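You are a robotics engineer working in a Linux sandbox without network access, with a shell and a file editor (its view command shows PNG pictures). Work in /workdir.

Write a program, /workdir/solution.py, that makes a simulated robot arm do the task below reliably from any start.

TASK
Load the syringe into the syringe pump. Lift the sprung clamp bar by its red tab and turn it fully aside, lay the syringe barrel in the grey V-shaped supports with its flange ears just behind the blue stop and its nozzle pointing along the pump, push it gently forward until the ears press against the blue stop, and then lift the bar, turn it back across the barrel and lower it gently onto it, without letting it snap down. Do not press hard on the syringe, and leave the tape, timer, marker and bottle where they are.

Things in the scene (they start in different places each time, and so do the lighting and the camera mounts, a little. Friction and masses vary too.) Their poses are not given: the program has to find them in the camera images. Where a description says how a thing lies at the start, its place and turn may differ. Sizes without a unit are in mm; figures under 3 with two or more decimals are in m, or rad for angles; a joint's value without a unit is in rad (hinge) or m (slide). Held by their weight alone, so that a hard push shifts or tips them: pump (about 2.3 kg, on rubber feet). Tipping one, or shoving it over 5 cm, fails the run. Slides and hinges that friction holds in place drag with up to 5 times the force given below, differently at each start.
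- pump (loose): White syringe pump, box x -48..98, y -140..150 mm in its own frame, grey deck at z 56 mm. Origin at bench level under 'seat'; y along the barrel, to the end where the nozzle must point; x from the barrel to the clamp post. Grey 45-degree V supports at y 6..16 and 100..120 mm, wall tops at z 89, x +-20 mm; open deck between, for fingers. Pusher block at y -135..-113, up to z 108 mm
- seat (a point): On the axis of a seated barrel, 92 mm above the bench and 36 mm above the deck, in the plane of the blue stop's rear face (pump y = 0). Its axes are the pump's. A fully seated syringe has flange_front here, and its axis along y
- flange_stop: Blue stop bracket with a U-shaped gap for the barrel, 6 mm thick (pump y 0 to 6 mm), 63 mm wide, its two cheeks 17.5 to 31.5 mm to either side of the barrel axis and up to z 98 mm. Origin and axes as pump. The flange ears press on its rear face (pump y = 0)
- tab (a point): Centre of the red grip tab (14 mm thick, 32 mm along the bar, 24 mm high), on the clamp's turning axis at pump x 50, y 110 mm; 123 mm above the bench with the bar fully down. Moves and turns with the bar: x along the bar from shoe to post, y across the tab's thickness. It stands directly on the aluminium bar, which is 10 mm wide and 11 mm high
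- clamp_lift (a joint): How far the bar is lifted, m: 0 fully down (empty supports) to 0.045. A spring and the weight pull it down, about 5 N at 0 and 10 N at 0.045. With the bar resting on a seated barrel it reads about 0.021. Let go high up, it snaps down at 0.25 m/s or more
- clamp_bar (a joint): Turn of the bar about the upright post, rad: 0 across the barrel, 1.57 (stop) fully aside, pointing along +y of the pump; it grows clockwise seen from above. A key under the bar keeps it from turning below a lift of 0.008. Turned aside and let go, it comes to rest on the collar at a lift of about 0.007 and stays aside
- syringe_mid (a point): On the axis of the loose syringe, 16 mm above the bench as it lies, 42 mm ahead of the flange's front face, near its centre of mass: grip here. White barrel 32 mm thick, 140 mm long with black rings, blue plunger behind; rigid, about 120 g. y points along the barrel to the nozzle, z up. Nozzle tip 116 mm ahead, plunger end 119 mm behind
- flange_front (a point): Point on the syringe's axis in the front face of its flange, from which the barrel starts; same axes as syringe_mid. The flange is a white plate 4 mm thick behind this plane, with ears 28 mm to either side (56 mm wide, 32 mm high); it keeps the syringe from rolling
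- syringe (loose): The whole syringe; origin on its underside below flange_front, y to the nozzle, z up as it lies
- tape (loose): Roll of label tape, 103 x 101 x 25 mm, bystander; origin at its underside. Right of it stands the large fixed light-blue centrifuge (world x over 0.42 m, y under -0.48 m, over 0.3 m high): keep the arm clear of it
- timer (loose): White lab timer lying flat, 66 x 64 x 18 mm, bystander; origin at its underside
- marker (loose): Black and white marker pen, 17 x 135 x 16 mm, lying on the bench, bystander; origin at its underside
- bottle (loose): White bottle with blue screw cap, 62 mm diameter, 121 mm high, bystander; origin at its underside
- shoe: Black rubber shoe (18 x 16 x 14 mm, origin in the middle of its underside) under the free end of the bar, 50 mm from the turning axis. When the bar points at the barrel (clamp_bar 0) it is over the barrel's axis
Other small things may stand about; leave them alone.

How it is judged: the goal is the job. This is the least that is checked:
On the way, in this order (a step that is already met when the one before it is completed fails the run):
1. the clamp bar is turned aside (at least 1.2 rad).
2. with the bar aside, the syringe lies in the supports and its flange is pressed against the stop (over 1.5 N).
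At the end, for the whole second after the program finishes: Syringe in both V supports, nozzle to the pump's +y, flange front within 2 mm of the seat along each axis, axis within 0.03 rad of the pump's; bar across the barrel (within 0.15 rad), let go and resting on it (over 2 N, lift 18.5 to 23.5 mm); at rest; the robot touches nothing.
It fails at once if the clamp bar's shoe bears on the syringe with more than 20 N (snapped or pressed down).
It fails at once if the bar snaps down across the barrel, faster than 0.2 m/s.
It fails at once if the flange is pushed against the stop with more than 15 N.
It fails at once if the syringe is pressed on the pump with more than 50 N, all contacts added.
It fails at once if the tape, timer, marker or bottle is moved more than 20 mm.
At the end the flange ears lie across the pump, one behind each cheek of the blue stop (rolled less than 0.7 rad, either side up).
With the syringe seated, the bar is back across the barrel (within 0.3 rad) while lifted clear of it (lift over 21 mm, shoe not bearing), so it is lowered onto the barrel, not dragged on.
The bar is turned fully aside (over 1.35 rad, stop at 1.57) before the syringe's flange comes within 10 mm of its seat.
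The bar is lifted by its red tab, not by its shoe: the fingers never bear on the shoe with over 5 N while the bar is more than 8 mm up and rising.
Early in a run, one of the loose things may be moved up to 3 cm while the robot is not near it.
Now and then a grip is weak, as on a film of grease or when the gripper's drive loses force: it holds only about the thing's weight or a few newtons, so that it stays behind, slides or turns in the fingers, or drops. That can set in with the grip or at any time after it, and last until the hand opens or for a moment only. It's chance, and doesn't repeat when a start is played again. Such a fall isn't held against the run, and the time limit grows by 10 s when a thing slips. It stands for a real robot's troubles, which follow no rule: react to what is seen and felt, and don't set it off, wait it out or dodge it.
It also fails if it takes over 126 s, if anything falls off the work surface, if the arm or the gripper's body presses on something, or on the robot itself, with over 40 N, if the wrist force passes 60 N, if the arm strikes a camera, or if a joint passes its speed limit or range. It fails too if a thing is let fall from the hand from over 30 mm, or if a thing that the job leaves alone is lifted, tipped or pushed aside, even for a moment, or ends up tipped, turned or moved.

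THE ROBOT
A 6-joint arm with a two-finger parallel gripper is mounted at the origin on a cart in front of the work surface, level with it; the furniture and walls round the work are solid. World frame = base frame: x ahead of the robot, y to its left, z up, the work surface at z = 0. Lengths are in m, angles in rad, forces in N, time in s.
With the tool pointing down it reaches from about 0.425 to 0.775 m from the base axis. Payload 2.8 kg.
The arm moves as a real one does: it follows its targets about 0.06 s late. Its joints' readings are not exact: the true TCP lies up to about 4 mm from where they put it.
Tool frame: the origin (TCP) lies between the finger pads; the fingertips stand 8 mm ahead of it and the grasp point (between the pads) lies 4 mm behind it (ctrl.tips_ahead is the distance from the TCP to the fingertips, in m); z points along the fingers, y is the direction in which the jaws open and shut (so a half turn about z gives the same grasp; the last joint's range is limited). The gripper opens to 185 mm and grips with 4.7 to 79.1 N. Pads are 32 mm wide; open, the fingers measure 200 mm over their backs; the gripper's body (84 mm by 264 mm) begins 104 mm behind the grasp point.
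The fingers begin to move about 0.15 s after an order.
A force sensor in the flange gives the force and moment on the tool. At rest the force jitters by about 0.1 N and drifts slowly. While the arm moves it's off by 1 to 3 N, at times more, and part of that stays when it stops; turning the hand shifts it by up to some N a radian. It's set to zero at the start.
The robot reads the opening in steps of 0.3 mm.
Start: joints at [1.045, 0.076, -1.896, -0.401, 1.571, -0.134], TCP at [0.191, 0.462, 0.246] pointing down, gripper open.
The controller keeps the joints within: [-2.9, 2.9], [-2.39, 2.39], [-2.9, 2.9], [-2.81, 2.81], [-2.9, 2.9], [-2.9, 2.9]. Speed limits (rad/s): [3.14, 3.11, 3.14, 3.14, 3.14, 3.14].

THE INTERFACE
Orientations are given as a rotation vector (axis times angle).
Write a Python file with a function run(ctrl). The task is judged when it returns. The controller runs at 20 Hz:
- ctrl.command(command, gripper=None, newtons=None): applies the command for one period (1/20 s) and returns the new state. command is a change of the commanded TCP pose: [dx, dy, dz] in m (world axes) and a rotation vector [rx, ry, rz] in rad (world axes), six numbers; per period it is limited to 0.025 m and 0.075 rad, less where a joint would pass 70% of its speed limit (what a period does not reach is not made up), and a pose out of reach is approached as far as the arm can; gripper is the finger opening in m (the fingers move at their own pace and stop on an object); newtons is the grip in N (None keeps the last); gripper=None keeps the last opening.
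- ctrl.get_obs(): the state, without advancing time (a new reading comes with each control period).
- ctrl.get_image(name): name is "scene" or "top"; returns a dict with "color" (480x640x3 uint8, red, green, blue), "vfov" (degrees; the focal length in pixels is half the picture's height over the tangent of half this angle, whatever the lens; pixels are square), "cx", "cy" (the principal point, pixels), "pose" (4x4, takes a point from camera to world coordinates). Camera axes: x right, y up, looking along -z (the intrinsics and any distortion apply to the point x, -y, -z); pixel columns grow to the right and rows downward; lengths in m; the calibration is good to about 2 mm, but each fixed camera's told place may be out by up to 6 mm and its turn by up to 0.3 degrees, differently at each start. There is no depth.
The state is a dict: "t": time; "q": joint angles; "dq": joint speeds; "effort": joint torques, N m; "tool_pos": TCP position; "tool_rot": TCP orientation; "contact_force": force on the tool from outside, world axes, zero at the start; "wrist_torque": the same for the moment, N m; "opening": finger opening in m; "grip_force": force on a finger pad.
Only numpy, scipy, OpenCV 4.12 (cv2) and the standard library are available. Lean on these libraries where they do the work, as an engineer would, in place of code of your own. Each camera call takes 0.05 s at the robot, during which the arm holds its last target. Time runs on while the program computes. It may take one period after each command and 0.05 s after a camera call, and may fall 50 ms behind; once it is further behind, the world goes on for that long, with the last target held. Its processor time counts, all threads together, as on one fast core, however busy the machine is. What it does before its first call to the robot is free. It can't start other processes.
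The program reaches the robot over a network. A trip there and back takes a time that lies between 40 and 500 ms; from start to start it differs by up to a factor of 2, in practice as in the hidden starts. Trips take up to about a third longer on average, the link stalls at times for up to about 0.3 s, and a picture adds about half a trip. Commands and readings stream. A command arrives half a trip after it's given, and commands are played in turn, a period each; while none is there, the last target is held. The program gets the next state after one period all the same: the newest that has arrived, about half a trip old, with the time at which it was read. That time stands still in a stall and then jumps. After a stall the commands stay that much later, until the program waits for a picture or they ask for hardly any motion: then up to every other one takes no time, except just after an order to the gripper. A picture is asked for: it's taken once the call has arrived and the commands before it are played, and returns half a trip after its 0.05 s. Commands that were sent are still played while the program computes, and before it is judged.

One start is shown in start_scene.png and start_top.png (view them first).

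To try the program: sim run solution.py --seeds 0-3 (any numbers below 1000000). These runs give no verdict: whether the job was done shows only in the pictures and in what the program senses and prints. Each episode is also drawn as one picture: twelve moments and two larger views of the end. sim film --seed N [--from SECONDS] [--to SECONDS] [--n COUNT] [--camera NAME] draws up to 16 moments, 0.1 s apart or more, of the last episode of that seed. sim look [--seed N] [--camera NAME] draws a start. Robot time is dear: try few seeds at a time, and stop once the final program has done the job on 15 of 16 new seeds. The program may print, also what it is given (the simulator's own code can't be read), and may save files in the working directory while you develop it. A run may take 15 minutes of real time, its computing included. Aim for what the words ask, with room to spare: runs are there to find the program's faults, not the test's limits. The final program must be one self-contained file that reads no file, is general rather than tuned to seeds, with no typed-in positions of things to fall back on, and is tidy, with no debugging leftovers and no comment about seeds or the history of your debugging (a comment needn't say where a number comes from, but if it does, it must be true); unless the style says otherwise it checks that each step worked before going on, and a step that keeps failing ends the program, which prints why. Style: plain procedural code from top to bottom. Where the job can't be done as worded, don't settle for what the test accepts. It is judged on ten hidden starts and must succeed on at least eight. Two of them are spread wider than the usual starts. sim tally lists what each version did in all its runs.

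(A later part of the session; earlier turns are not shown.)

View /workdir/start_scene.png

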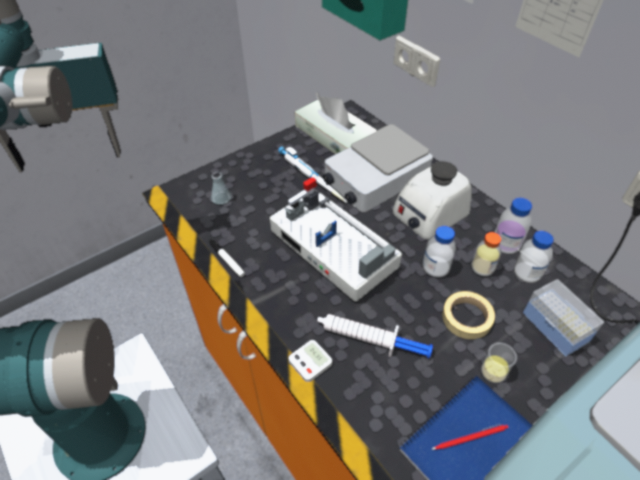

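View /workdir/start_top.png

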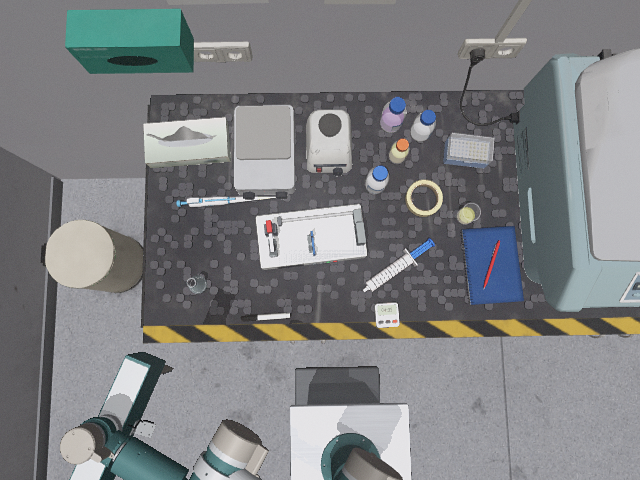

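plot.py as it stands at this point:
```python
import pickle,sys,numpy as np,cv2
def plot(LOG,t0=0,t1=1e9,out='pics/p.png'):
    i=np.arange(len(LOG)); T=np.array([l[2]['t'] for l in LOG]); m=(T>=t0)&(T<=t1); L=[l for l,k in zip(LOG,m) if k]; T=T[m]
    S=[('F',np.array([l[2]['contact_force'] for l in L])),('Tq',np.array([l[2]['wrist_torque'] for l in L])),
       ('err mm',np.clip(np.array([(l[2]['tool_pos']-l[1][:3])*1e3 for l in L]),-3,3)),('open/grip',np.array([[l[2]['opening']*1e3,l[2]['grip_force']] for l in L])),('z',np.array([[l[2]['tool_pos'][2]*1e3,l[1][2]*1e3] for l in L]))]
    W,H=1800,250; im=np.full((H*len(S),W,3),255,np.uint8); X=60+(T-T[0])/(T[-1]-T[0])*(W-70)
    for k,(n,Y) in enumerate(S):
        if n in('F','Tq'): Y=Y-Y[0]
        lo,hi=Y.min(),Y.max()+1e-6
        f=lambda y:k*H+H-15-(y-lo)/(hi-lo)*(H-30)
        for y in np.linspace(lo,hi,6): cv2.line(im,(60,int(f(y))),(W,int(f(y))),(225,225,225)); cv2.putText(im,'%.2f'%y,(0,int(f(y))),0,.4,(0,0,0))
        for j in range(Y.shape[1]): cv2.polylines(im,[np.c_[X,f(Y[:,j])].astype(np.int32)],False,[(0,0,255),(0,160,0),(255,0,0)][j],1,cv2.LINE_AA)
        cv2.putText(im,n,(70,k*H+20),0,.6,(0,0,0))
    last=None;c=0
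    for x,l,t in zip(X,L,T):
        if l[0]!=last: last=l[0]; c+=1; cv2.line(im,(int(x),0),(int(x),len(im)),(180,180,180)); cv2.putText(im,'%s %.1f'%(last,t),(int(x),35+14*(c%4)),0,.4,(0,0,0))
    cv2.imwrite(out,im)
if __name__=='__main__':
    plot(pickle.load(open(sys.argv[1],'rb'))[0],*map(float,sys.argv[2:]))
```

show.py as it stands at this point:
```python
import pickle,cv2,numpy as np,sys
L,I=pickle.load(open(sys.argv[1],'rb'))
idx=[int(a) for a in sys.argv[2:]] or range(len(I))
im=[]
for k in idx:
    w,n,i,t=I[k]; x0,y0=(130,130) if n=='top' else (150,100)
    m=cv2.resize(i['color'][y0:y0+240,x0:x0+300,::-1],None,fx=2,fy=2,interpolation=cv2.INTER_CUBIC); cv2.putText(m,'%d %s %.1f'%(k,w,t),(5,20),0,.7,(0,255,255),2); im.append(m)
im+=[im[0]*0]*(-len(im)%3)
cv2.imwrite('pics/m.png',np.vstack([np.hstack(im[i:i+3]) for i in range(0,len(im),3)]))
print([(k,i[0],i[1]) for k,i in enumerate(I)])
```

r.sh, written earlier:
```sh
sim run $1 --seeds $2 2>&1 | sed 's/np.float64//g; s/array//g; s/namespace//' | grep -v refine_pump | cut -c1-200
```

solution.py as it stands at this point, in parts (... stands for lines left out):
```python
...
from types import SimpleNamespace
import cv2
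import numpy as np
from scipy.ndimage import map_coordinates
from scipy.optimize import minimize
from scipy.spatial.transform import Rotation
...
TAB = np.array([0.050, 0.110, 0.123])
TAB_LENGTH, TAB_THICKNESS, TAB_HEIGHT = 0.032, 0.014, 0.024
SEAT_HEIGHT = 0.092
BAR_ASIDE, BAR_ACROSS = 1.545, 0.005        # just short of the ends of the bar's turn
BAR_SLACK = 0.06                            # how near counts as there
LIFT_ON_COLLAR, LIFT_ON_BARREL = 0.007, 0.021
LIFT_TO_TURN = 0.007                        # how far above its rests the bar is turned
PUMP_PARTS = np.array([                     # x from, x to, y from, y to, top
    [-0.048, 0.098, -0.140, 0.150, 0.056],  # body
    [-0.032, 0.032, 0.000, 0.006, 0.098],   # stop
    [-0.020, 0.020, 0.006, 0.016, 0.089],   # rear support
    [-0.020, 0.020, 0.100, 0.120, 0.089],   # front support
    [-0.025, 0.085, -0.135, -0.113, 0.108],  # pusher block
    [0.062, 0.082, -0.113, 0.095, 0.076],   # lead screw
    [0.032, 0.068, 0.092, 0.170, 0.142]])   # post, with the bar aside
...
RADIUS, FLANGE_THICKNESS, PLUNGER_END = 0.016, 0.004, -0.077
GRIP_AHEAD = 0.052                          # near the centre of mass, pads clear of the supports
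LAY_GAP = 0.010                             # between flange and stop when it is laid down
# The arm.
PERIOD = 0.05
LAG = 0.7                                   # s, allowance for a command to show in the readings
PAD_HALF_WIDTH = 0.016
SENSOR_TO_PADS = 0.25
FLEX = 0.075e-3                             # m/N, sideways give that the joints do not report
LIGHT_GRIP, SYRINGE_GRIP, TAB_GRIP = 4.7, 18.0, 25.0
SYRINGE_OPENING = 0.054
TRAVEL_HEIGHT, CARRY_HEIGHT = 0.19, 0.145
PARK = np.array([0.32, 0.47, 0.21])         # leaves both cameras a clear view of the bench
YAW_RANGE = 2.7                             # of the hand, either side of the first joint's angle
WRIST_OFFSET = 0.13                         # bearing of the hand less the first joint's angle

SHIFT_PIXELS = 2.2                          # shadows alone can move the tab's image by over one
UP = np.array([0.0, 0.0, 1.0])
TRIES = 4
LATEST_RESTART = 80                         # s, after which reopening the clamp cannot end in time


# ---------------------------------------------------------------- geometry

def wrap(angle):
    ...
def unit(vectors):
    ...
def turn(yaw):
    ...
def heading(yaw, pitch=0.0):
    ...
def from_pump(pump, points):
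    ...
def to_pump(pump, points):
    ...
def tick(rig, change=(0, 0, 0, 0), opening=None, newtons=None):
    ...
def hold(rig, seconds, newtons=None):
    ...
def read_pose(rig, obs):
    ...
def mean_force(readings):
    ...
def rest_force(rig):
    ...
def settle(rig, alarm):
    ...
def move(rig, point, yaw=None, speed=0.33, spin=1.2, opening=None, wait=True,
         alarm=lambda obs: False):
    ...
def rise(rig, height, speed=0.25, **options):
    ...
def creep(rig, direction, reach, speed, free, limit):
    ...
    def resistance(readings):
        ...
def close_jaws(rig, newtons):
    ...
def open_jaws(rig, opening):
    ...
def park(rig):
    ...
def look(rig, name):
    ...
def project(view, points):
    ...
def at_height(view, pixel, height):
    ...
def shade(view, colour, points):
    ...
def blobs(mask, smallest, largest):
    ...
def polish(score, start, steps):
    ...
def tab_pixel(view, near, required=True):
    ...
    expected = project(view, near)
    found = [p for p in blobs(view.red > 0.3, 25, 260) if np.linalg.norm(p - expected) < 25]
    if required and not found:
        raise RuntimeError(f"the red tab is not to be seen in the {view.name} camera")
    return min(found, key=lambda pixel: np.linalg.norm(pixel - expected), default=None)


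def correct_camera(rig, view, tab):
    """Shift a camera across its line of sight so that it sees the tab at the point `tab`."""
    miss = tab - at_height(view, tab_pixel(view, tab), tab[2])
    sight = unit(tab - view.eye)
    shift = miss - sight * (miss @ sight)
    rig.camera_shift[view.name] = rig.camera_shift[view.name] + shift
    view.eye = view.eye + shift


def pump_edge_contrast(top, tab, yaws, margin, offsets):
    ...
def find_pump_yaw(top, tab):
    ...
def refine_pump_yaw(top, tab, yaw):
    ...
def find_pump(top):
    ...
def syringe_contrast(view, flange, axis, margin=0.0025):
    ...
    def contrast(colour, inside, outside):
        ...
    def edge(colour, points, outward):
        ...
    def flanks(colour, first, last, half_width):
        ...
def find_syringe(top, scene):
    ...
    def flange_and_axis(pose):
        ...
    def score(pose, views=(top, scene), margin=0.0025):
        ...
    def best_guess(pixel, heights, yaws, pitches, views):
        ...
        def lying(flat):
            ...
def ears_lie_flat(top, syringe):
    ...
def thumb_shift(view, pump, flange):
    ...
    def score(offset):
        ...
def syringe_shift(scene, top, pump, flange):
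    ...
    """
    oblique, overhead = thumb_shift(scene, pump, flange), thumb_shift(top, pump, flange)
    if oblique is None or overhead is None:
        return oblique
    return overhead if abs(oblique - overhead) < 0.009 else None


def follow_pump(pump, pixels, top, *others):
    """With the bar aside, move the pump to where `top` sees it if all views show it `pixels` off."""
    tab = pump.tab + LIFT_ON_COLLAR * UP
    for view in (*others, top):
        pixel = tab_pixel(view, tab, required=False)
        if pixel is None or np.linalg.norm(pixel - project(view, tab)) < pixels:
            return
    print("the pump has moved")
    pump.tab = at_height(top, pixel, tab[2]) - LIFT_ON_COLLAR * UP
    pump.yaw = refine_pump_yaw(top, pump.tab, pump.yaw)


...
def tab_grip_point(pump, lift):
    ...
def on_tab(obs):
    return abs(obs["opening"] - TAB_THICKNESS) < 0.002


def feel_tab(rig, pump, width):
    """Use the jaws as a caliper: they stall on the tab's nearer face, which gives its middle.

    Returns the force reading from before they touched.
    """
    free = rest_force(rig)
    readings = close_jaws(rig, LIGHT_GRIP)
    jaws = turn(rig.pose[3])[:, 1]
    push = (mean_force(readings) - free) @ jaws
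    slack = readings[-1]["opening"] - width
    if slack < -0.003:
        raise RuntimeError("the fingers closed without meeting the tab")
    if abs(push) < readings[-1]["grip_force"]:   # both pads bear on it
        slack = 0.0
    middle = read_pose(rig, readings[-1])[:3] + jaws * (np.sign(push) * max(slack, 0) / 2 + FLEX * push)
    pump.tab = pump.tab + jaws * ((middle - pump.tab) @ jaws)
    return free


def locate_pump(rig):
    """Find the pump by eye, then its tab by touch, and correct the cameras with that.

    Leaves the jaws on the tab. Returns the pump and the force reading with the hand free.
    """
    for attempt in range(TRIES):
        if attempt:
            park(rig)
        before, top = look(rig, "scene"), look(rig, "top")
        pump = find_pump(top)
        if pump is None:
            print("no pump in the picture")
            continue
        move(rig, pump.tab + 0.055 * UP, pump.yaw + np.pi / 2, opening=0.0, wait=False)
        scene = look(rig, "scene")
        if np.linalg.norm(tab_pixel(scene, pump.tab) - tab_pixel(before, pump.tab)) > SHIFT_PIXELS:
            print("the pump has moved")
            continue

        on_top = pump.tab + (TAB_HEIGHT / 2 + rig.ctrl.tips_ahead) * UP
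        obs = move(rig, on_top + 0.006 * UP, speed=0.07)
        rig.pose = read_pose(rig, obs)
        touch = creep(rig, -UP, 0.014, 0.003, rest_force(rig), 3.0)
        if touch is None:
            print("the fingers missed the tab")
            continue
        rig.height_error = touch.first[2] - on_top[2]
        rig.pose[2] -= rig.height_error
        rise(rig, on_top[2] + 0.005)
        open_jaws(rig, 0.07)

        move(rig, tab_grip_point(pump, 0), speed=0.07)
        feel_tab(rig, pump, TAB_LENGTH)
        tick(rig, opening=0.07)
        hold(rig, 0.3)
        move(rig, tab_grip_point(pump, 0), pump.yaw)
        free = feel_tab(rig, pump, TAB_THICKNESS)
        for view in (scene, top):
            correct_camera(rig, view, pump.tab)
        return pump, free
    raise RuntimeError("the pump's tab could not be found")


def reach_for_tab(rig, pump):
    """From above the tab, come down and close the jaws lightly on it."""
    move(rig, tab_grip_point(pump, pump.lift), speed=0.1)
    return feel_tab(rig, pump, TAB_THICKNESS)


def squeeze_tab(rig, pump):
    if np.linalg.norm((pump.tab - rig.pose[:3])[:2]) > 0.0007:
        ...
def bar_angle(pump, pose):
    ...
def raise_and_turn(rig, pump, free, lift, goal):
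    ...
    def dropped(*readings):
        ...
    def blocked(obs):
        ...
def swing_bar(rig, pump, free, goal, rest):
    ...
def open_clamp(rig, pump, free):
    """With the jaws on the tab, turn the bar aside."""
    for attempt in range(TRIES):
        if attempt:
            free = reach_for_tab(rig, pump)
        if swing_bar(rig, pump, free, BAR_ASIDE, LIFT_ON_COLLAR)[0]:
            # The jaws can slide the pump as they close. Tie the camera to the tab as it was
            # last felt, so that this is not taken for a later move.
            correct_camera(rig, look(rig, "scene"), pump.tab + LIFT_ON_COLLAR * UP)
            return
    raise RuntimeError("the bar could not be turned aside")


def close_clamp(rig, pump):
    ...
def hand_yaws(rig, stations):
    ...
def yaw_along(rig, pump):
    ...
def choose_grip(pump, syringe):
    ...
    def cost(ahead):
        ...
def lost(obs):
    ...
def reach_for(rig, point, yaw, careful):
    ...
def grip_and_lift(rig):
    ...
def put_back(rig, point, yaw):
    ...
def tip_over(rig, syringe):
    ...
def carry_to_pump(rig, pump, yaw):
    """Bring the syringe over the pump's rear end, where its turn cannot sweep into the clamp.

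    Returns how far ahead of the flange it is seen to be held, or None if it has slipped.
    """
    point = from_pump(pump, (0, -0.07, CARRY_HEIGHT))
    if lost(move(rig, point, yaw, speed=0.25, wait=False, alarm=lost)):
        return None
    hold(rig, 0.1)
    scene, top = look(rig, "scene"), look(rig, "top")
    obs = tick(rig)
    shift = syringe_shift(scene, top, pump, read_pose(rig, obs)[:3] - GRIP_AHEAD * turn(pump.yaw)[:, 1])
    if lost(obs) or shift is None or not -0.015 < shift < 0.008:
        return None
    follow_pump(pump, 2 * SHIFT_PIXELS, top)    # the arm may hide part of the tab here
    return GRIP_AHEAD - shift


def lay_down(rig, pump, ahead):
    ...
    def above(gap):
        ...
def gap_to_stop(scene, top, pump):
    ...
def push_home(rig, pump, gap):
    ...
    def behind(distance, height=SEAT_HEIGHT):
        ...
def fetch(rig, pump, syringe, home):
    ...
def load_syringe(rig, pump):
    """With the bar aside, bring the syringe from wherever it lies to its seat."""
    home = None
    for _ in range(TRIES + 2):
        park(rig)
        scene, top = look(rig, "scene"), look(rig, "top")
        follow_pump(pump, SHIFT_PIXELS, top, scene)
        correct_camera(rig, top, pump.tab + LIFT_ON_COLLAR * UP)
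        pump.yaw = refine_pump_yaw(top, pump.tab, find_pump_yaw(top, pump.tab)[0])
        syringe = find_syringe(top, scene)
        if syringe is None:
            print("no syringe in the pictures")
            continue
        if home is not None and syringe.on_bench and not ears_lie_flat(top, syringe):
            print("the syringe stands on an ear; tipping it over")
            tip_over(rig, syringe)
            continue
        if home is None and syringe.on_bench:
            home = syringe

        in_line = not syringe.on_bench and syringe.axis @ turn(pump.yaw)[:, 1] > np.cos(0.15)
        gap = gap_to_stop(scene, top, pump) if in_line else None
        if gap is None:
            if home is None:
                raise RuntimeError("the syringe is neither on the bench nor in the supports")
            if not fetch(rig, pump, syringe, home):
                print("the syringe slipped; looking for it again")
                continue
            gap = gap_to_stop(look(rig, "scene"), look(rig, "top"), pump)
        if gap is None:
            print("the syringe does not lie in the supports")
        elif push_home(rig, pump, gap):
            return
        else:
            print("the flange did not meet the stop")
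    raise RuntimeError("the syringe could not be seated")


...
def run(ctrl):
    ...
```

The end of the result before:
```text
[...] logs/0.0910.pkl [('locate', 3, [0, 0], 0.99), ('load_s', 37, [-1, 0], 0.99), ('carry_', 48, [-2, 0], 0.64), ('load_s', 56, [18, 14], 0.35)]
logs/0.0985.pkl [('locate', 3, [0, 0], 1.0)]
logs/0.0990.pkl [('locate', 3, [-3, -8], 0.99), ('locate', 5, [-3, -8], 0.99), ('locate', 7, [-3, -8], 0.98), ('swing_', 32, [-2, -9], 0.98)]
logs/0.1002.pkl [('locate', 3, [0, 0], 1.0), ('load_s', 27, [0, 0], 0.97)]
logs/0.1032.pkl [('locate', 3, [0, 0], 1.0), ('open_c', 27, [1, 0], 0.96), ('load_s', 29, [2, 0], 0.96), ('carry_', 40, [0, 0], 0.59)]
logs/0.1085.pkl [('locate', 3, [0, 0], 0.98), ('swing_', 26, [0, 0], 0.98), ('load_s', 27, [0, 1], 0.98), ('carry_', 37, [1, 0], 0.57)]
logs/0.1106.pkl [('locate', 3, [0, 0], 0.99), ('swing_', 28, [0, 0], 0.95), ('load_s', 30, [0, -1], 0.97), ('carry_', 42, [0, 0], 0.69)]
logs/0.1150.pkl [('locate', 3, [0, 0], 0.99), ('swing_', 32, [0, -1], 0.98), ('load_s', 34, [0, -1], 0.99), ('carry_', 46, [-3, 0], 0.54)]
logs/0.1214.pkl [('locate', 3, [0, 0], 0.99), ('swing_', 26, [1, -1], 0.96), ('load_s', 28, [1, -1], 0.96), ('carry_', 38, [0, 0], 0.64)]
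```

```bash
cd /workdir && ls -lt logs/ | head -20; python3 plot.py logs/0.0905.pkl 4 34; python3 show.py logs/0.0905.pkl 0 1 2 3 4 5
```

View /workdir/pics/p.png

View /workdir/pics/m.png

```text
total 156464
-rw-r--r-- 1 agent agent  2902457 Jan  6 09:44 0.0985.pkl
-rw-r--r-- 1 agent agent 10969049 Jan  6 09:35 0.1032.pkl
-rw-r--r-- 1 agent agent  4983304 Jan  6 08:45 0.1002.pkl
-rw-r--r-- 1 agent agent 12897753 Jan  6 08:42 0.0910.pkl
-rw-r--r-- 1 agent agent 18591585 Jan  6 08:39 0.0888.pkl
-rw-r--r-- 1 agent agent 17738023 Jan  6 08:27 0.0905.pkl
-rw-r--r-- 1 agent agent 20525887 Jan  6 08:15 0.0897.pkl
-rw-r--r-- 1 agent agent 18538428 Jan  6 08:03 0.0990.pkl
-rw-r--r-- 1 agent agent 13791667 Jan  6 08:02 0.1150.pkl
-rw-r--r-- 1 agent agent 13727284 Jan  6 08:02 0.1214.pkl
-rw-r--r-- 1 agent agent 13736950 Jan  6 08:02 0.1106.pkl
-rw-r--r-- 1 agent agent 11800273 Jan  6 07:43 0.1085.pkl
[(0, 'locate_pump', 'scene'), (1, 'locate_pump', 'top'), (2, 'locate_pump', 'scene'), (3, 'swing_bar', 'scene'), (4, 'load_syringe', 'scene'), (5, 'load_syringe', 'top'), (6, 'carry_to_pump', 'scene'), (7, 'carry_to_pump', 'top'), (8, 'load_syringe', 'scene'), (9, 'load_syringe', 'top'), (10, 'carry_to_pump', 'scene'), (11, 'carry_to_pump', 'top'), (12, 'load_syringe', 'scene'), (13, 'load_syringe', 'top'), (14, 'close_clamp', 'scene'), (15, 'shifts', 'top'), (16, 'swing_bar', 'scene'), (17, 'shifts', 'top')]
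```

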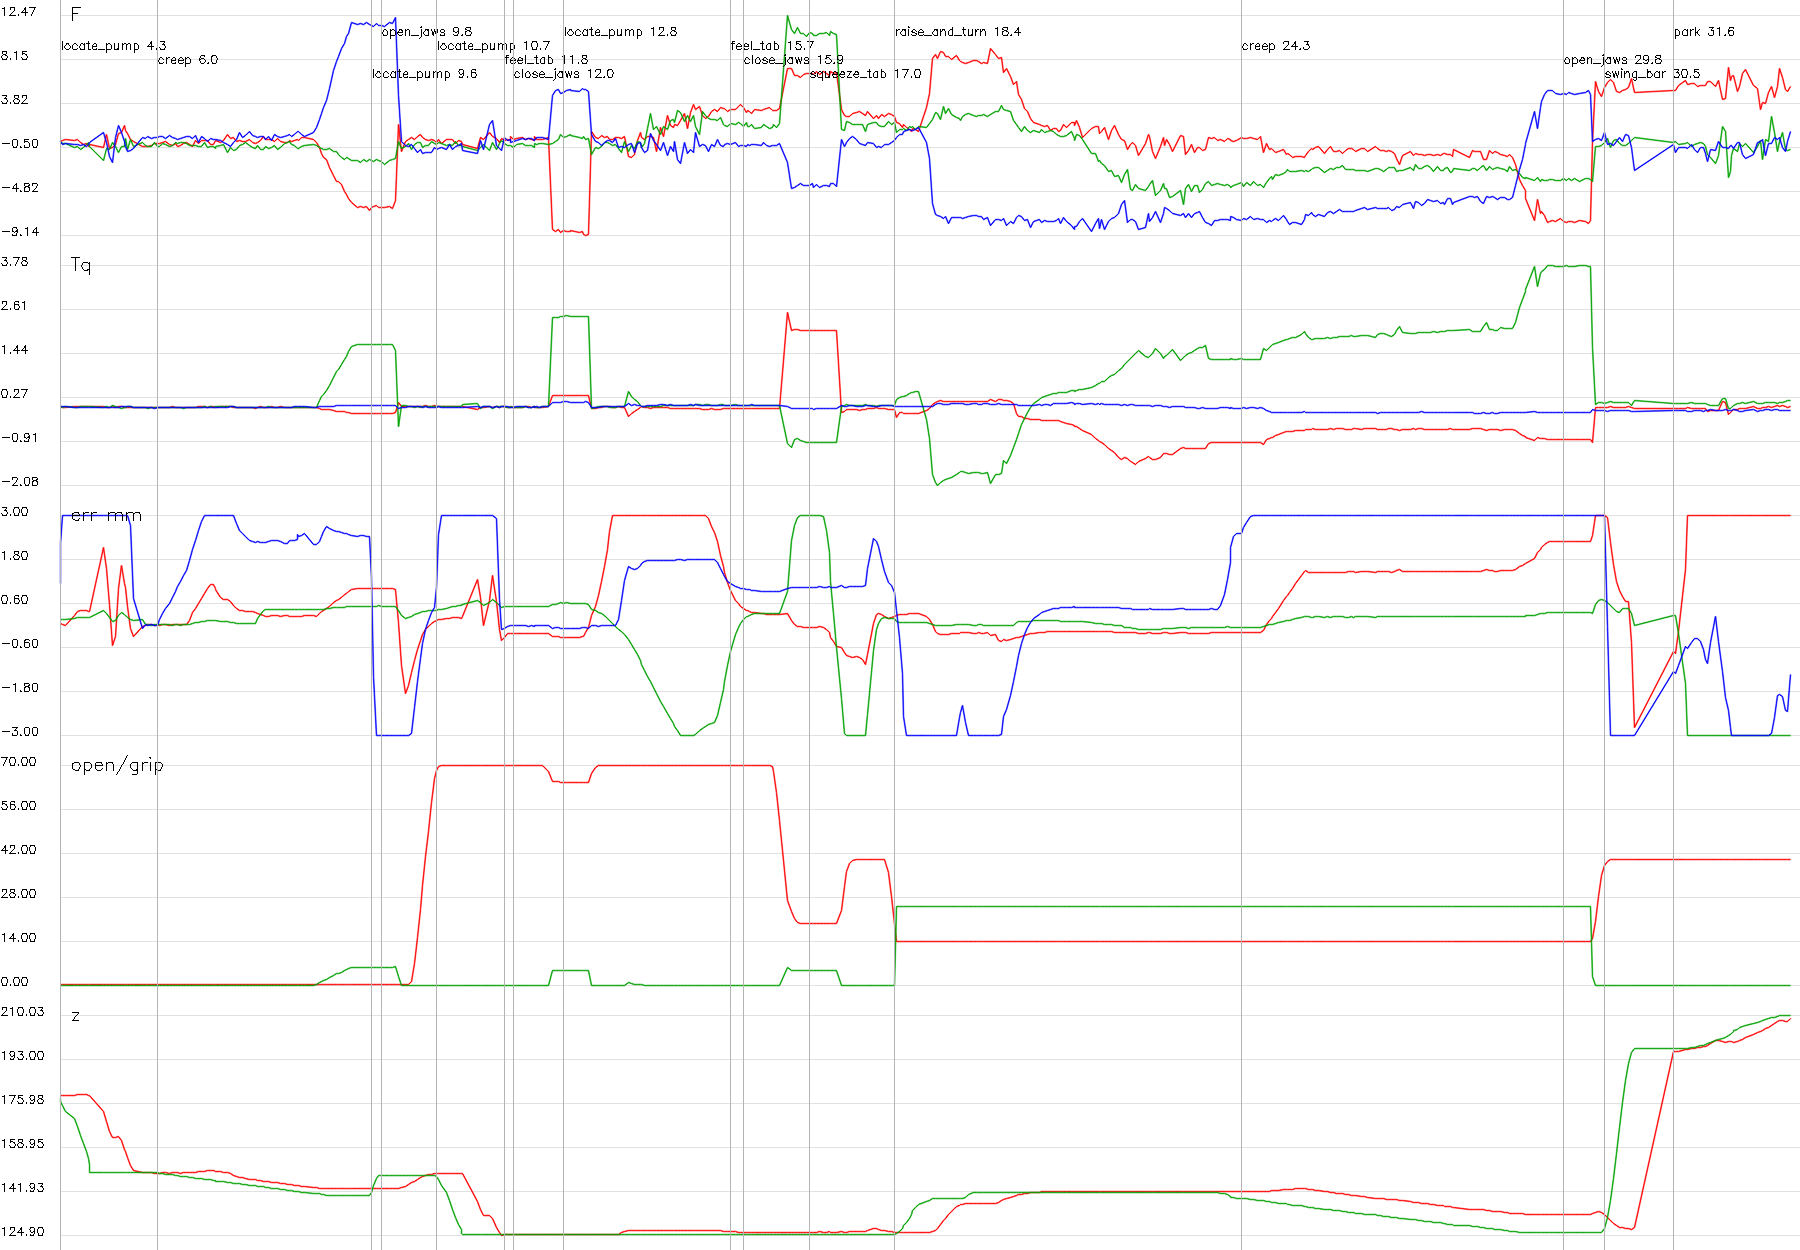

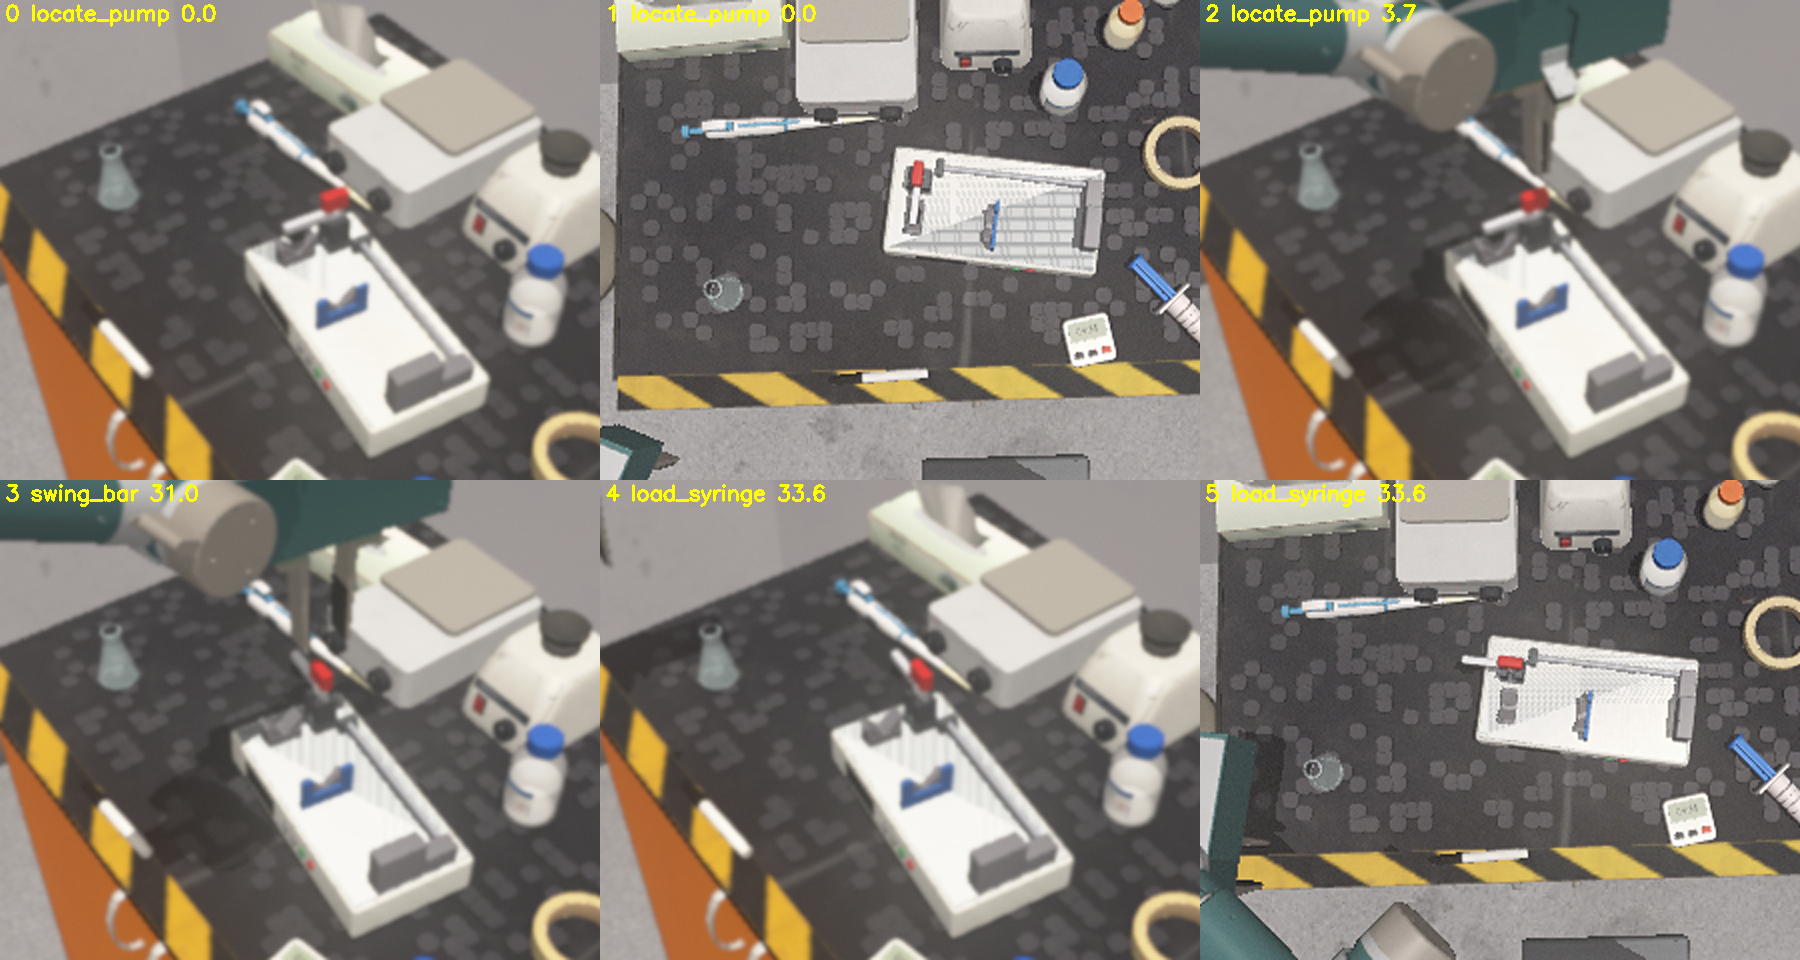

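```bash
cd /workdir && cp solution.py v18.py && python3 - <<'E'
s=open('solution.py').read()
def rep(a,b):
    global s
    assert s.count(a)==1,a; s=s.replace(a,b)
rep('''SYRINGE_OPENING = 0.054
''','''SYRINGE_OPENING, GAUGE_OPENING = 0.054, 0.085
''')
rep('''UP = np.array([0.0, 0.0, 1.0])
''','''GREATEST_SHOVE = 0.013                      # of the pump by jaws that close off centre
UP = np.array([0.0, 0.0, 1.0])
''')
rep('''def correct_camera(rig, view, tab):
    """Shift a camera across its line of sight so that it sees the tab at the point `tab`."""
    miss = tab - at_height(view, tab_pixel(view, tab), tab[2])
    sight = unit(tab - view.eye)
''','''def correct_camera(rig, view, tab, greatest_miss=np.inf):
    """Shift a camera across its line of sight so that it sees the tab at the point `tab`."""
    miss = tab - at_height(view, tab_pixel(view, tab), tab[2])
    if np.linalg.norm(miss) > greatest_miss:
        return
    sight = unit(tab - view.eye)
''')
rep('''def follow_pump(pump, pixels, top, *others):
''','''def pump_has_moved(rig, pump, before):
    """Whether the blue stop, which is clear of a hand at the tab, has moved since `before`."""
    stop = tuple(project(before, from_pump(pump, (0, 0, 0.08))))
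    match = cv2.matchTemplate(cv2.getRectSubPix(look(rig, before.name).blue, (81, 81), stop),
                              cv2.getRectSubPix(before.blue, (41, 41), stop), cv2.TM_CCOEFF_NORMED)
    moved = np.linalg.norm(np.subtract(cv2.minMaxLoc(match)[3], 20)) > 1.5
    if moved:
        print("the pump has moved")
    return moved


def follow_pump(pump, pixels, top, *others):
''')
rep('''    Returns the force reading from before they touched.
''','''    Returns the force reading from before they touched, or None if they missed it.
''')
rep('''        raise RuntimeError("the fingers closed without meeting the tab")
''','''        print("the fingers closed without meeting the tab")
        open_jaws(rig, GAUGE_OPENING)
        return None
''')
rep('''        before, top = look(rig, "scene"), look(rig, "top")
''','''        scene, top = look(rig, "scene"), look(rig, "top")
''')
rep('''        scene = look(rig, "scene")
        if np.linalg.norm(tab_pixel(scene, pump.tab) - tab_pixel(before, pump.tab)) > SHIFT_PIXELS:
            print("the pump has moved")
            continue
''','''        if pump_has_moved(rig, pump, scene):
            continue
''')
rep('''        rig.height_error = touch.first[2] - on_top[2]
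        rig.pose[2] -= rig.height_error
        rise(rig, on_top[2] + 0.005)
        open_jaws(rig, 0.07)

        move(rig, tab_grip_point(pump, 0), speed=0.07)
        feel_tab(rig, pump, TAB_LENGTH)
        tick(rig, opening=0.07)
        hold(rig, 0.3)
        move(rig, tab_grip_point(pump, 0), pump.yaw)
        free = feel_tab(rig, pump, TAB_THICKNESS)
        for view in (scene, top):
''','''        rig.height_error += touch.first[2] - on_top[2]
        rig.pose[2] -= touch.first[2] - on_top[2]
        rise(rig, on_top[2] + 0.005)
        open_jaws(rig, GAUGE_OPENING)
        if pump_has_moved(rig, pump, scene):
            continue

        move(rig, tab_grip_point(pump, 0), speed=0.07)
        if feel_tab(rig, pump, TAB_LENGTH) is None:
            continue
        tick(rig, opening=GAUGE_OPENING)
        hold(rig, 0.3)
        move(rig, tab_grip_point(pump, 0), pump.yaw)
        free = feel_tab(rig, pump, TAB_THICKNESS)
        if free is None:
            continue
        for view in (scene, top):
''')
rep('''    move(rig, tab_grip_point(pump, pump.lift), speed=0.1)
    return feel_tab(rig, pump, TAB_THICKNESS)
''','''    move(rig, tab_grip_point(pump, pump.lift), speed=0.1)
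    free = feel_tab(rig, pump, TAB_THICKNESS)
    if free is None:
        raise RuntimeError("the tab is no longer where it was left")
    return free
''')
rep('''            correct_camera(rig, look(rig, "scene"), pump.tab + LIFT_ON_COLLAR * UP)
''','''            correct_camera(rig, look(rig, "scene"), pump.tab + LIFT_ON_COLLAR * UP, GREATEST_SHOVE)
''')
open('solution.py','w').write(s)
E
python3 -m pyflakes solution.py; awk 'length>105' solution.py; cat solution.py harness.py > dbg.py && sh r.sh dbg.py 213
```

```text
seed 213: ran (99.58 s, 0.21 s of it while the program computed)
  peaks (forces smoothed over 0.04 s; joint_speed as a share of its limit): {'wrist_N': 14.28, 'joint_speed': 0.4}
  printed:
    0.0     find_pump (tab=([0.6098, 0.3618, 0.123 ]), yaw=(-0.03872945035159757), lift=0.0, angle=0.0)
    9.0     creep (first=([0.6103, 0.3624, 0.1427]), last=([0.6107, 0.3626, 0.1423]), force=([-4.4082, -1.7226,  9.9313]))
    10.2 the pump has moved
    12.9     find_pump (tab=([0.615 , 0.3852, 0.123 ]), yaw=(-0.03820657368400659), lift=0.0, angle=0.0)
    21.0     creep (first=([0.6151, 0.3858, 0.1434]), last=([0.6156, 0.386 , 0.1432]), force=([-6.6419, -3.66  , 11.2   ]))
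    40.1     creep (first=([0.6167, 0.385 , 0.1336]), last=([0.6171, 0.3852, 0.1335]), force=([-11.8838,  -9.6668,   2.2527]))
    41.4 bar at 1.54 rad, lift 8.6 mm
    43.6     find_syringe (flange=([ 0.4782, -0.1574,  0.016 ]), axis=([ 0.9539, -0.3002,  0.    ]), yaw=(-0.30491196609728694), on_bench=np.True_)
    55.8     thumb_shift 0.004189979553222687
    55.8     thumb_shift -0.0012863845825195044
    61.6     creep (first=([0.5637, 0.3199, 0.0927]), last=([0.5637, 0.32  , 0.0924]), force=([-6.5724, -1.7888,  7.1961]))
    62.6     thumb_shift 0.005685451507568392
    62.6     thumb_shift 0.002014266967773467
    71.6     creep (first=([0.5612, 0.2569, 0.0924]), last=([0.5612, 0.2569, 0.0924]), force=([-4.4243, -5.981 ,  3.6337]))
    72.7 flange pressed with 6.2 N, +0.3 mm from the expected place
    96.2     creep (first=([0.618 , 0.3851, 0.1458]), last=([0.6181, 0.3852, 0.1456]), force=([-12.4273,  -5.3108,  -0.5836]))
    97.4 bar at 0.00 rad, lift 20.8 mm
    97.4     thumb_shift -0.0007621612548827856
    97.4 done: the syringe is seated and clamped
    97.4 shift {'top': ([-0.0002, -0.0012, -0.0003]), 'scene': ([-0.006 ,  0.0068,  0.0041])} dz 9.463676673804322e-05
    97.4 logs/0.0985.pkl
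seed 213 drawn, picture: /workdir/pics/film_42_213.png
1 run
```

```bash
cd /workdir && sim run solution.py --seeds 216-219 2>&1 | tail -60
```

```text
seed 216: ran (80.07 s, 0.18 s of it while the program computed)
  peaks (forces smoothed over 0.04 s; joint_speed as a share of its limit): {'wrist_N': 11.93, 'joint_speed': 0.41}
  printed:
    bar at 1.54 rad, lift 7.7 mm
    flange pressed with 5.5 N, -0.3 mm from the expected place
    bar at 0.01 rad, lift 20.9 mm
    done: the syringe is seated and clamped
seed 217: ran (81.66 s, 0.19 s of it while the program computed)
  peaks (forces smoothed over 0.04 s; joint_speed as a share of its limit): {'wrist_N': 14.56, 'joint_speed': 0.48}
  printed:
    bar at 1.54 rad, lift 7.8 mm
    flange pressed with 5.4 N, -0.2 mm from the expected place
    bar at 0.00 rad, lift 20.9 mm
    done: the syringe is seated and clamped
seed 218: ran (76.87 s, 0.32 s of it while the program computed)
  peaks (forces smoothed over 0.04 s; joint_speed as a share of its limit): {'wrist_N': 12.58, 'joint_speed': 0.54}
  printed:
    bar at 1.54 rad, lift 7.8 mm
    flange pressed with 5.3 N, -0.5 mm from the expected place
    bar at 0.00 rad, lift 20.9 mm
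    done: the syringe is seated and clamped
seed 219: ran (70.38 s, 0.23 s of it while the program computed)
  peaks (forces smoothed over 0.04 s; joint_speed as a share of its limit): {'wrist_N': 13.42, 'joint_speed': 0.58}
  printed:
    bar at 1.54 rad, lift 7.6 mm
    flange pressed with 5.1 N, +0.0 mm from the expected place
    bar at 0.00 rad, lift 20.5 mm
    done: the syringe is seated and clamped
seed 216 drawn, picture: /workdir/pics/film_46_216.png
seed 217 drawn, picture: /workdir/pics/film_46_217.png
seed 218 drawn, picture: /workdir/pics/film_46_218.png
seed 219 drawn, picture: /workdir/pics/film_46_219.png
4 run
```

```bash
cd /workdir && sim run solution.py --seeds 220-223 2>&1 | tail -60
```

```text
seed 220: ran (76.58 s, 0.24 s of it while the program computed)
  peaks (forces smoothed over 0.04 s; joint_speed as a share of its limit): {'wrist_N': 11.7, 'joint_speed': 0.54}
  printed:
    bar at 1.54 rad, lift 7.7 mm
    flange pressed with 5.9 N, -0.2 mm from the expected place
    bar at 0.00 rad, lift 20.9 mm
    done: the syringe is seated and clamped
seed 221: ran (74.96 s, 0.4 s of it while the program computed)
  peaks (forces smoothed over 0.04 s; joint_speed as a share of its limit): {'wrist_N': 11.48, 'joint_speed': 0.37}
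  printed:
    bar at 1.54 rad, lift 7.6 mm
    flange pressed with 4.8 N, -0.8 mm from the expected place
    bar at 0.00 rad, lift 20.9 mm
    done: the syringe is seated and clamped
seed 222: ran (83.86 s, 0.32 s of it while the program computed)
  peaks (forces smoothed over 0.04 s; joint_speed as a share of its limit): {'wrist_N': 13.01, 'joint_speed': 0.41}
  printed:
    the pump has moved
    bar at 1.54 rad, lift 7.8 mm
    flange pressed with 5.1 N, -0.3 mm from the expected place
    bar at 0.00 rad, lift 20.9 mm
    done: the syringe is seated and clamped
seed 223: ran (68.83 s, 0.32 s of it while the program computed)
  peaks (forces smoothed over 0.04 s; joint_speed as a share of its limit): {'wrist_N': 12.31, 'joint_speed': 0.37}
  printed:
    bar at 1.54 rad, lift 7.6 mm
    flange pressed with 5.1 N, -0.6 mm from the expected place
    bar at 0.00 rad, lift 20.8 mm
    done: the syringe is seated and clamped
seed 220 drawn, picture: /workdir/pics/film_50_220.png
seed 221 drawn, picture: /workdir/pics/film_50_221.png
seed 222 drawn, picture: /workdir/pics/film_50_222.png
seed 223 drawn, picture: /workdir/pics/film_50_223.png
4 run
```

```bash
cd /workdir && sim run solution.py --seeds 224-227 2>&1 | tail -60
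```

```text
seed 224: ran (73.75 s, 0.21 s of it while the program computed)
  peaks (forces smoothed over 0.04 s; joint_speed as a share of its limit): {'wrist_N': 13.06, 'joint_speed': 0.37}
  printed:
    bar at 1.54 rad, lift 7.9 mm
    flange pressed with 7.2 N, -0.4 mm from the expected place
    bar at 0.00 rad, lift 20.9 mm
    done: the syringe is seated and clamped
seed 225: ran (90.69 s, 0.25 s of it while the program computed)
  peaks (forces smoothed over 0.04 s; joint_speed as a share of its limit): {'wrist_N': 15.38, 'joint_speed': 0.53}
  printed:
    the fingers missed the tab
    bar at 1.54 rad, lift 7.7 mm
    flange pressed with 5.8 N, -0.2 mm from the expected place
    bar at 0.00 rad, lift 21.1 mm
    done: the syringe is seated and clamped
seed 226: ran (73.43 s, 0.16 s of it while the program computed)
  peaks (forces smoothed over 0.04 s; joint_speed as a share of its limit): {'wrist_N': 12.52, 'joint_speed': 0.45}
  printed:
    bar at 1.54 rad, lift 7.8 mm
    flange pressed with 4.4 N, -0.5 mm from the expected place
    bar at 0.01 rad, lift 21.0 mm
    done: the syringe is seated and clamped
seed 227: ran (96.09 s, 0.24 s of it while the program computed)
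  peaks (forces smoothed over 0.04 s; joint_speed as a share of its limit): {'wrist_N': 16.1, 'joint_speed': 0.41}
  printed:
    the pump has moved
    bar at 1.54 rad, lift 7.9 mm
    the syringe slipped; looking for it again
    flange pressed with 5.5 N, -0.0 mm from the expected place
    bar at 0.00 rad, lift 21.2 mm
    done: the syringe is seated and clamped
seed 224 drawn, picture: /workdir/pics/film_54_224.png
seed 225 drawn, picture: /workdir/pics/film_54_225.png
seed 226 drawn, picture: /workdir/pics/film_54_226.png
seed 227 drawn, picture: /workdir/pics/film_54_227.png
4 run
```

```bash
cd /workdir && sim run solution.py --seeds 228-231 2>&1 | tail -60; sim tally | tail -8
```

View /workdir/pics/film_54_227.png

View /workdir/pics/film_54_225.png

```text
seed 228: ran (83.98 s, 0.17 s of it while the program computed)
  peaks (forces smoothed over 0.04 s; joint_speed as a share of its limit): {'wrist_N': 12.86, 'joint_speed': 0.37}
  printed:
    the pump has moved
    bar at 1.54 rad, lift 7.9 mm
    flange pressed with 5.3 N, -0.7 mm from the expected place
    bar at 0.00 rad, lift 21.1 mm
    done: the syringe is seated and clamped
seed 229: ran (72.58 s, 0.23 s of it while the program computed)
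  peaks (forces smoothed over 0.04 s; joint_speed as a share of its limit): {'wrist_N': 12.19, 'joint_speed': 0.42}
  printed:
    bar at 1.54 rad, lift 7.3 mm
    flange pressed with 5.9 N, -0.8 mm from the expected place
    bar at 0.01 rad, lift 21.3 mm
    done: the syringe is seated and clamped
seed 230: ran (87.45 s, 0.13 s of it while the program computed)
  peaks (forces smoothed over 0.04 s; joint_speed as a share of its limit): {'wrist_N': 13.09, 'joint_speed': 0.47}
  printed:
    the pump has moved
    bar at 1.54 rad, lift 7.4 mm
    flange pressed with 5.1 N, -0.4 mm from the expected place
    bar at 0.00 rad, lift 20.8 mm
    done: the syringe is seated and clamped
seed 231: ran (94.17 s, 0.13 s of it while the program computed)
  peaks (forces smoothed over 0.04 s; joint_speed as a share of its limit): {'wrist_N': 14.2, 'joint_speed': 0.57}
  printed:
    the fingers missed the tab
    bar at 1.54 rad, lift 7.7 mm
    flange pressed with 5.4 N, +0.2 mm from the expected place
    bar at 0.01 rad, lift 21.2 mm
    done: the syringe is seated and clamped
seed 228 drawn, picture: /workdir/pics/film_58_228.png
seed 229 drawn, picture: /workdir/pics/film_58_229.png
seed 230 drawn, picture: /workdir/pics/film_58_230.png
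seed 231 drawn, picture: /workdir/pics/film_58_231.png
4 run
version 15, inj.py: 1 runs, on seeds 9; peak wrist force 13 N, highest fall 0 mm, largest shift of a thing to be left alone 0 mm
version 16, inj.py: 1 runs, on seeds 9; peak wrist force 39 N, highest fall 0 mm, largest shift of a thing to be left alone 0 mm
version 17, solution.py: 8 runs, on seeds 200-207; peak wrist force 15 N, highest fall 0 mm, largest shift of a thing to be left alone 0 mm
version 18, dbg.py: 1 runs, on seeds 204; peak wrist force 12 N, highest fall 0 mm, largest shift of a thing to be left alone 0 mm
version 19, dbg.py: 2 runs, on seeds 204,213; peak wrist force 12 N, highest fall 0 mm, largest shift of a thing to be left alone 0 mm
version 20, solution.py: 8 runs, on seeds 208-215; peak wrist force 16 N, highest fall 0 mm, largest shift of a thing to be left alone 0 mm
version 21, dbg.py: 1 runs, on seeds 213; peak wrist force 14 N, highest fall 0 mm, largest shift of a thing to be left alone 0 mm
version 22, solution.py as it stands: 16 runs, on seeds 216-231; peak wrist force 16 N, highest fall 0 mm, largest shift of a thing to be left alone 0 mm
```

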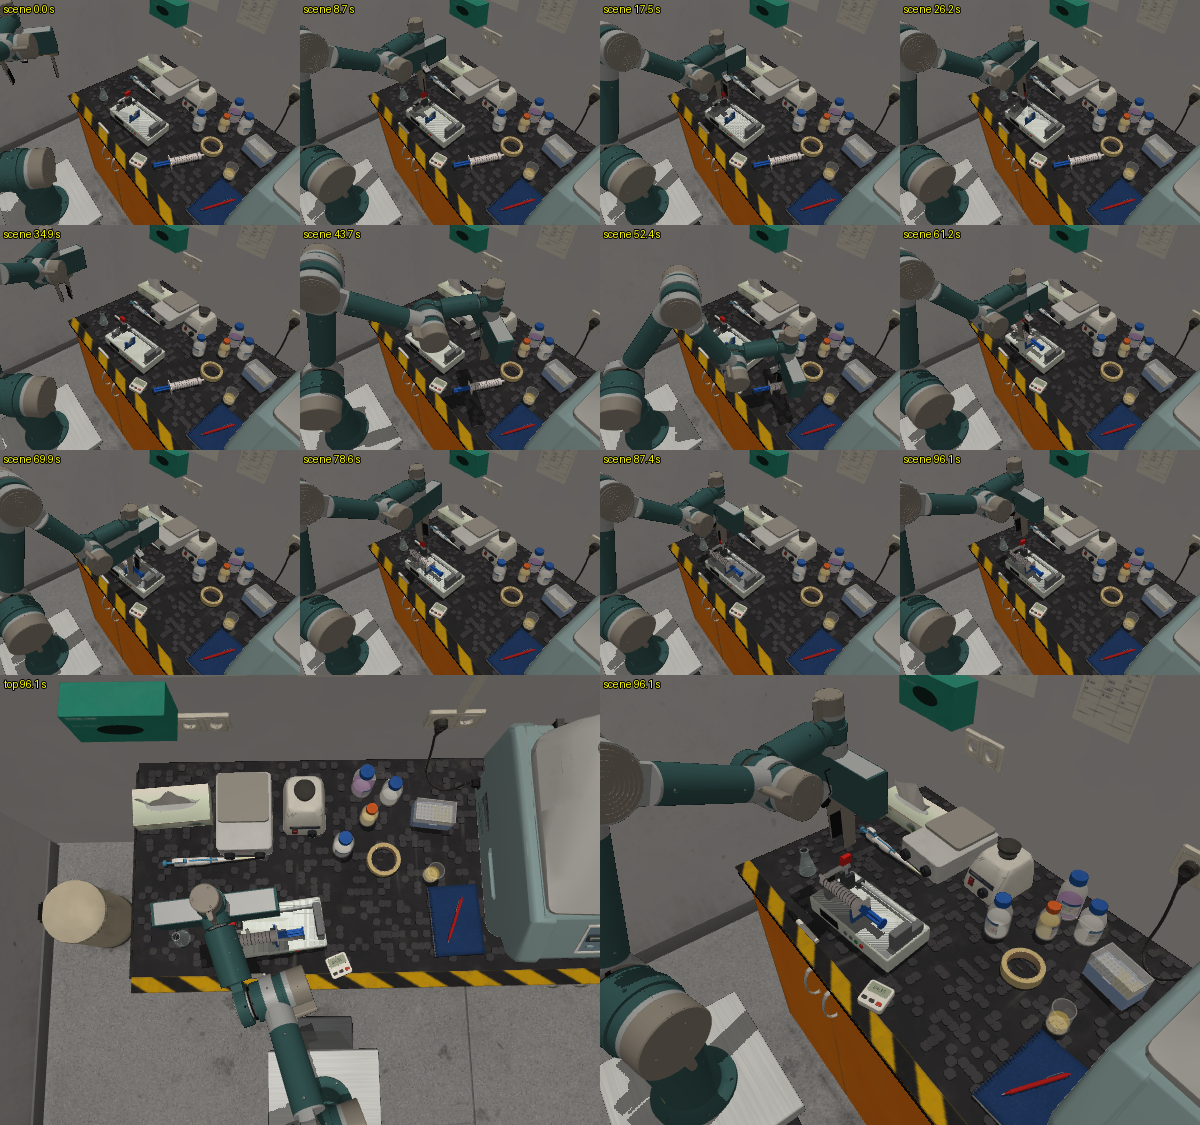

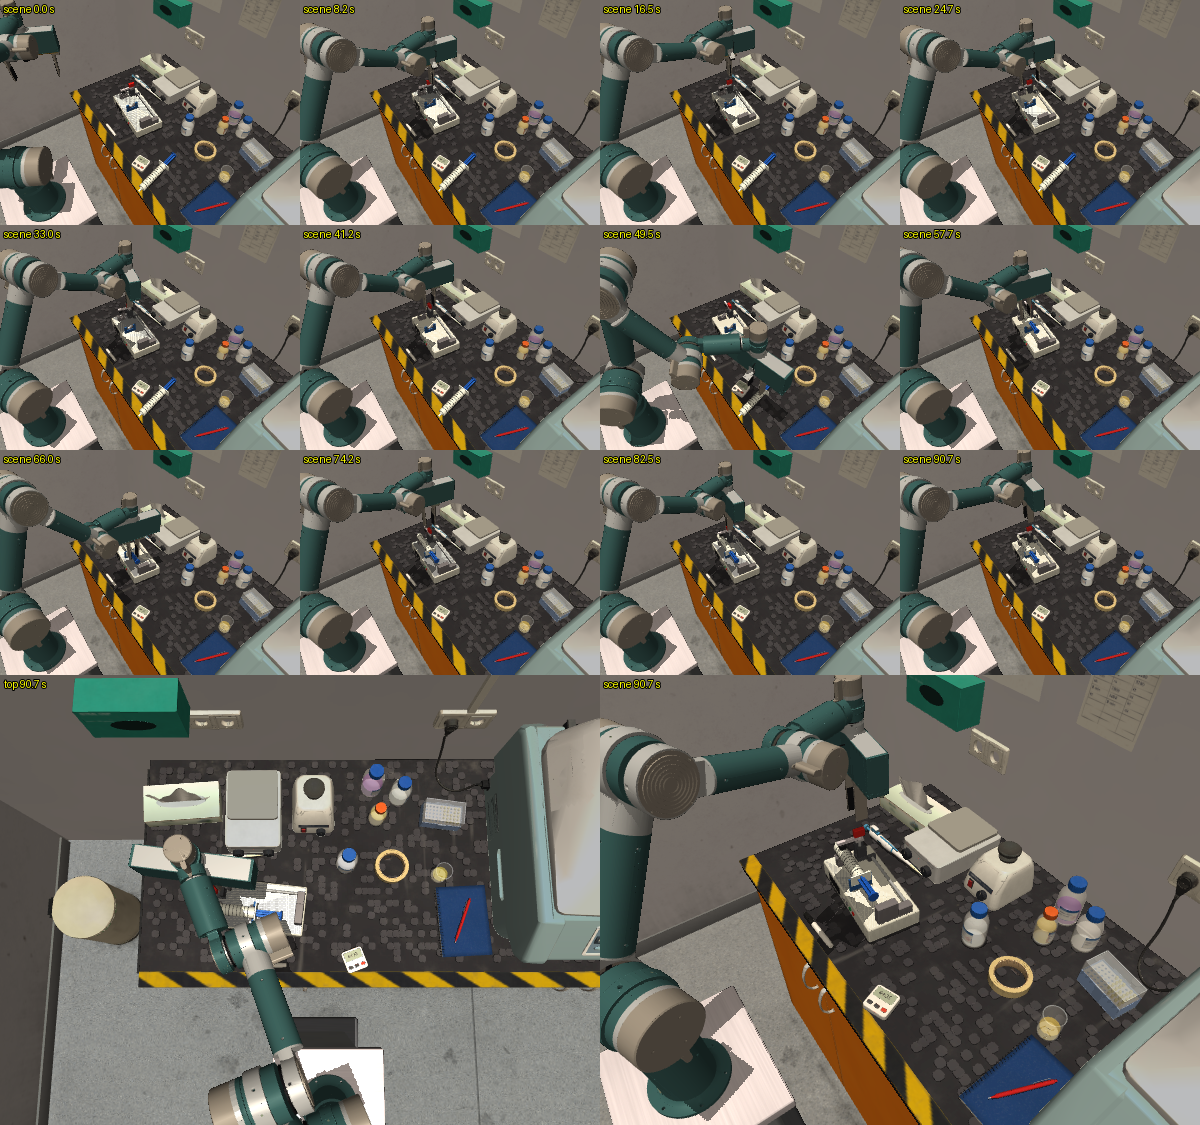

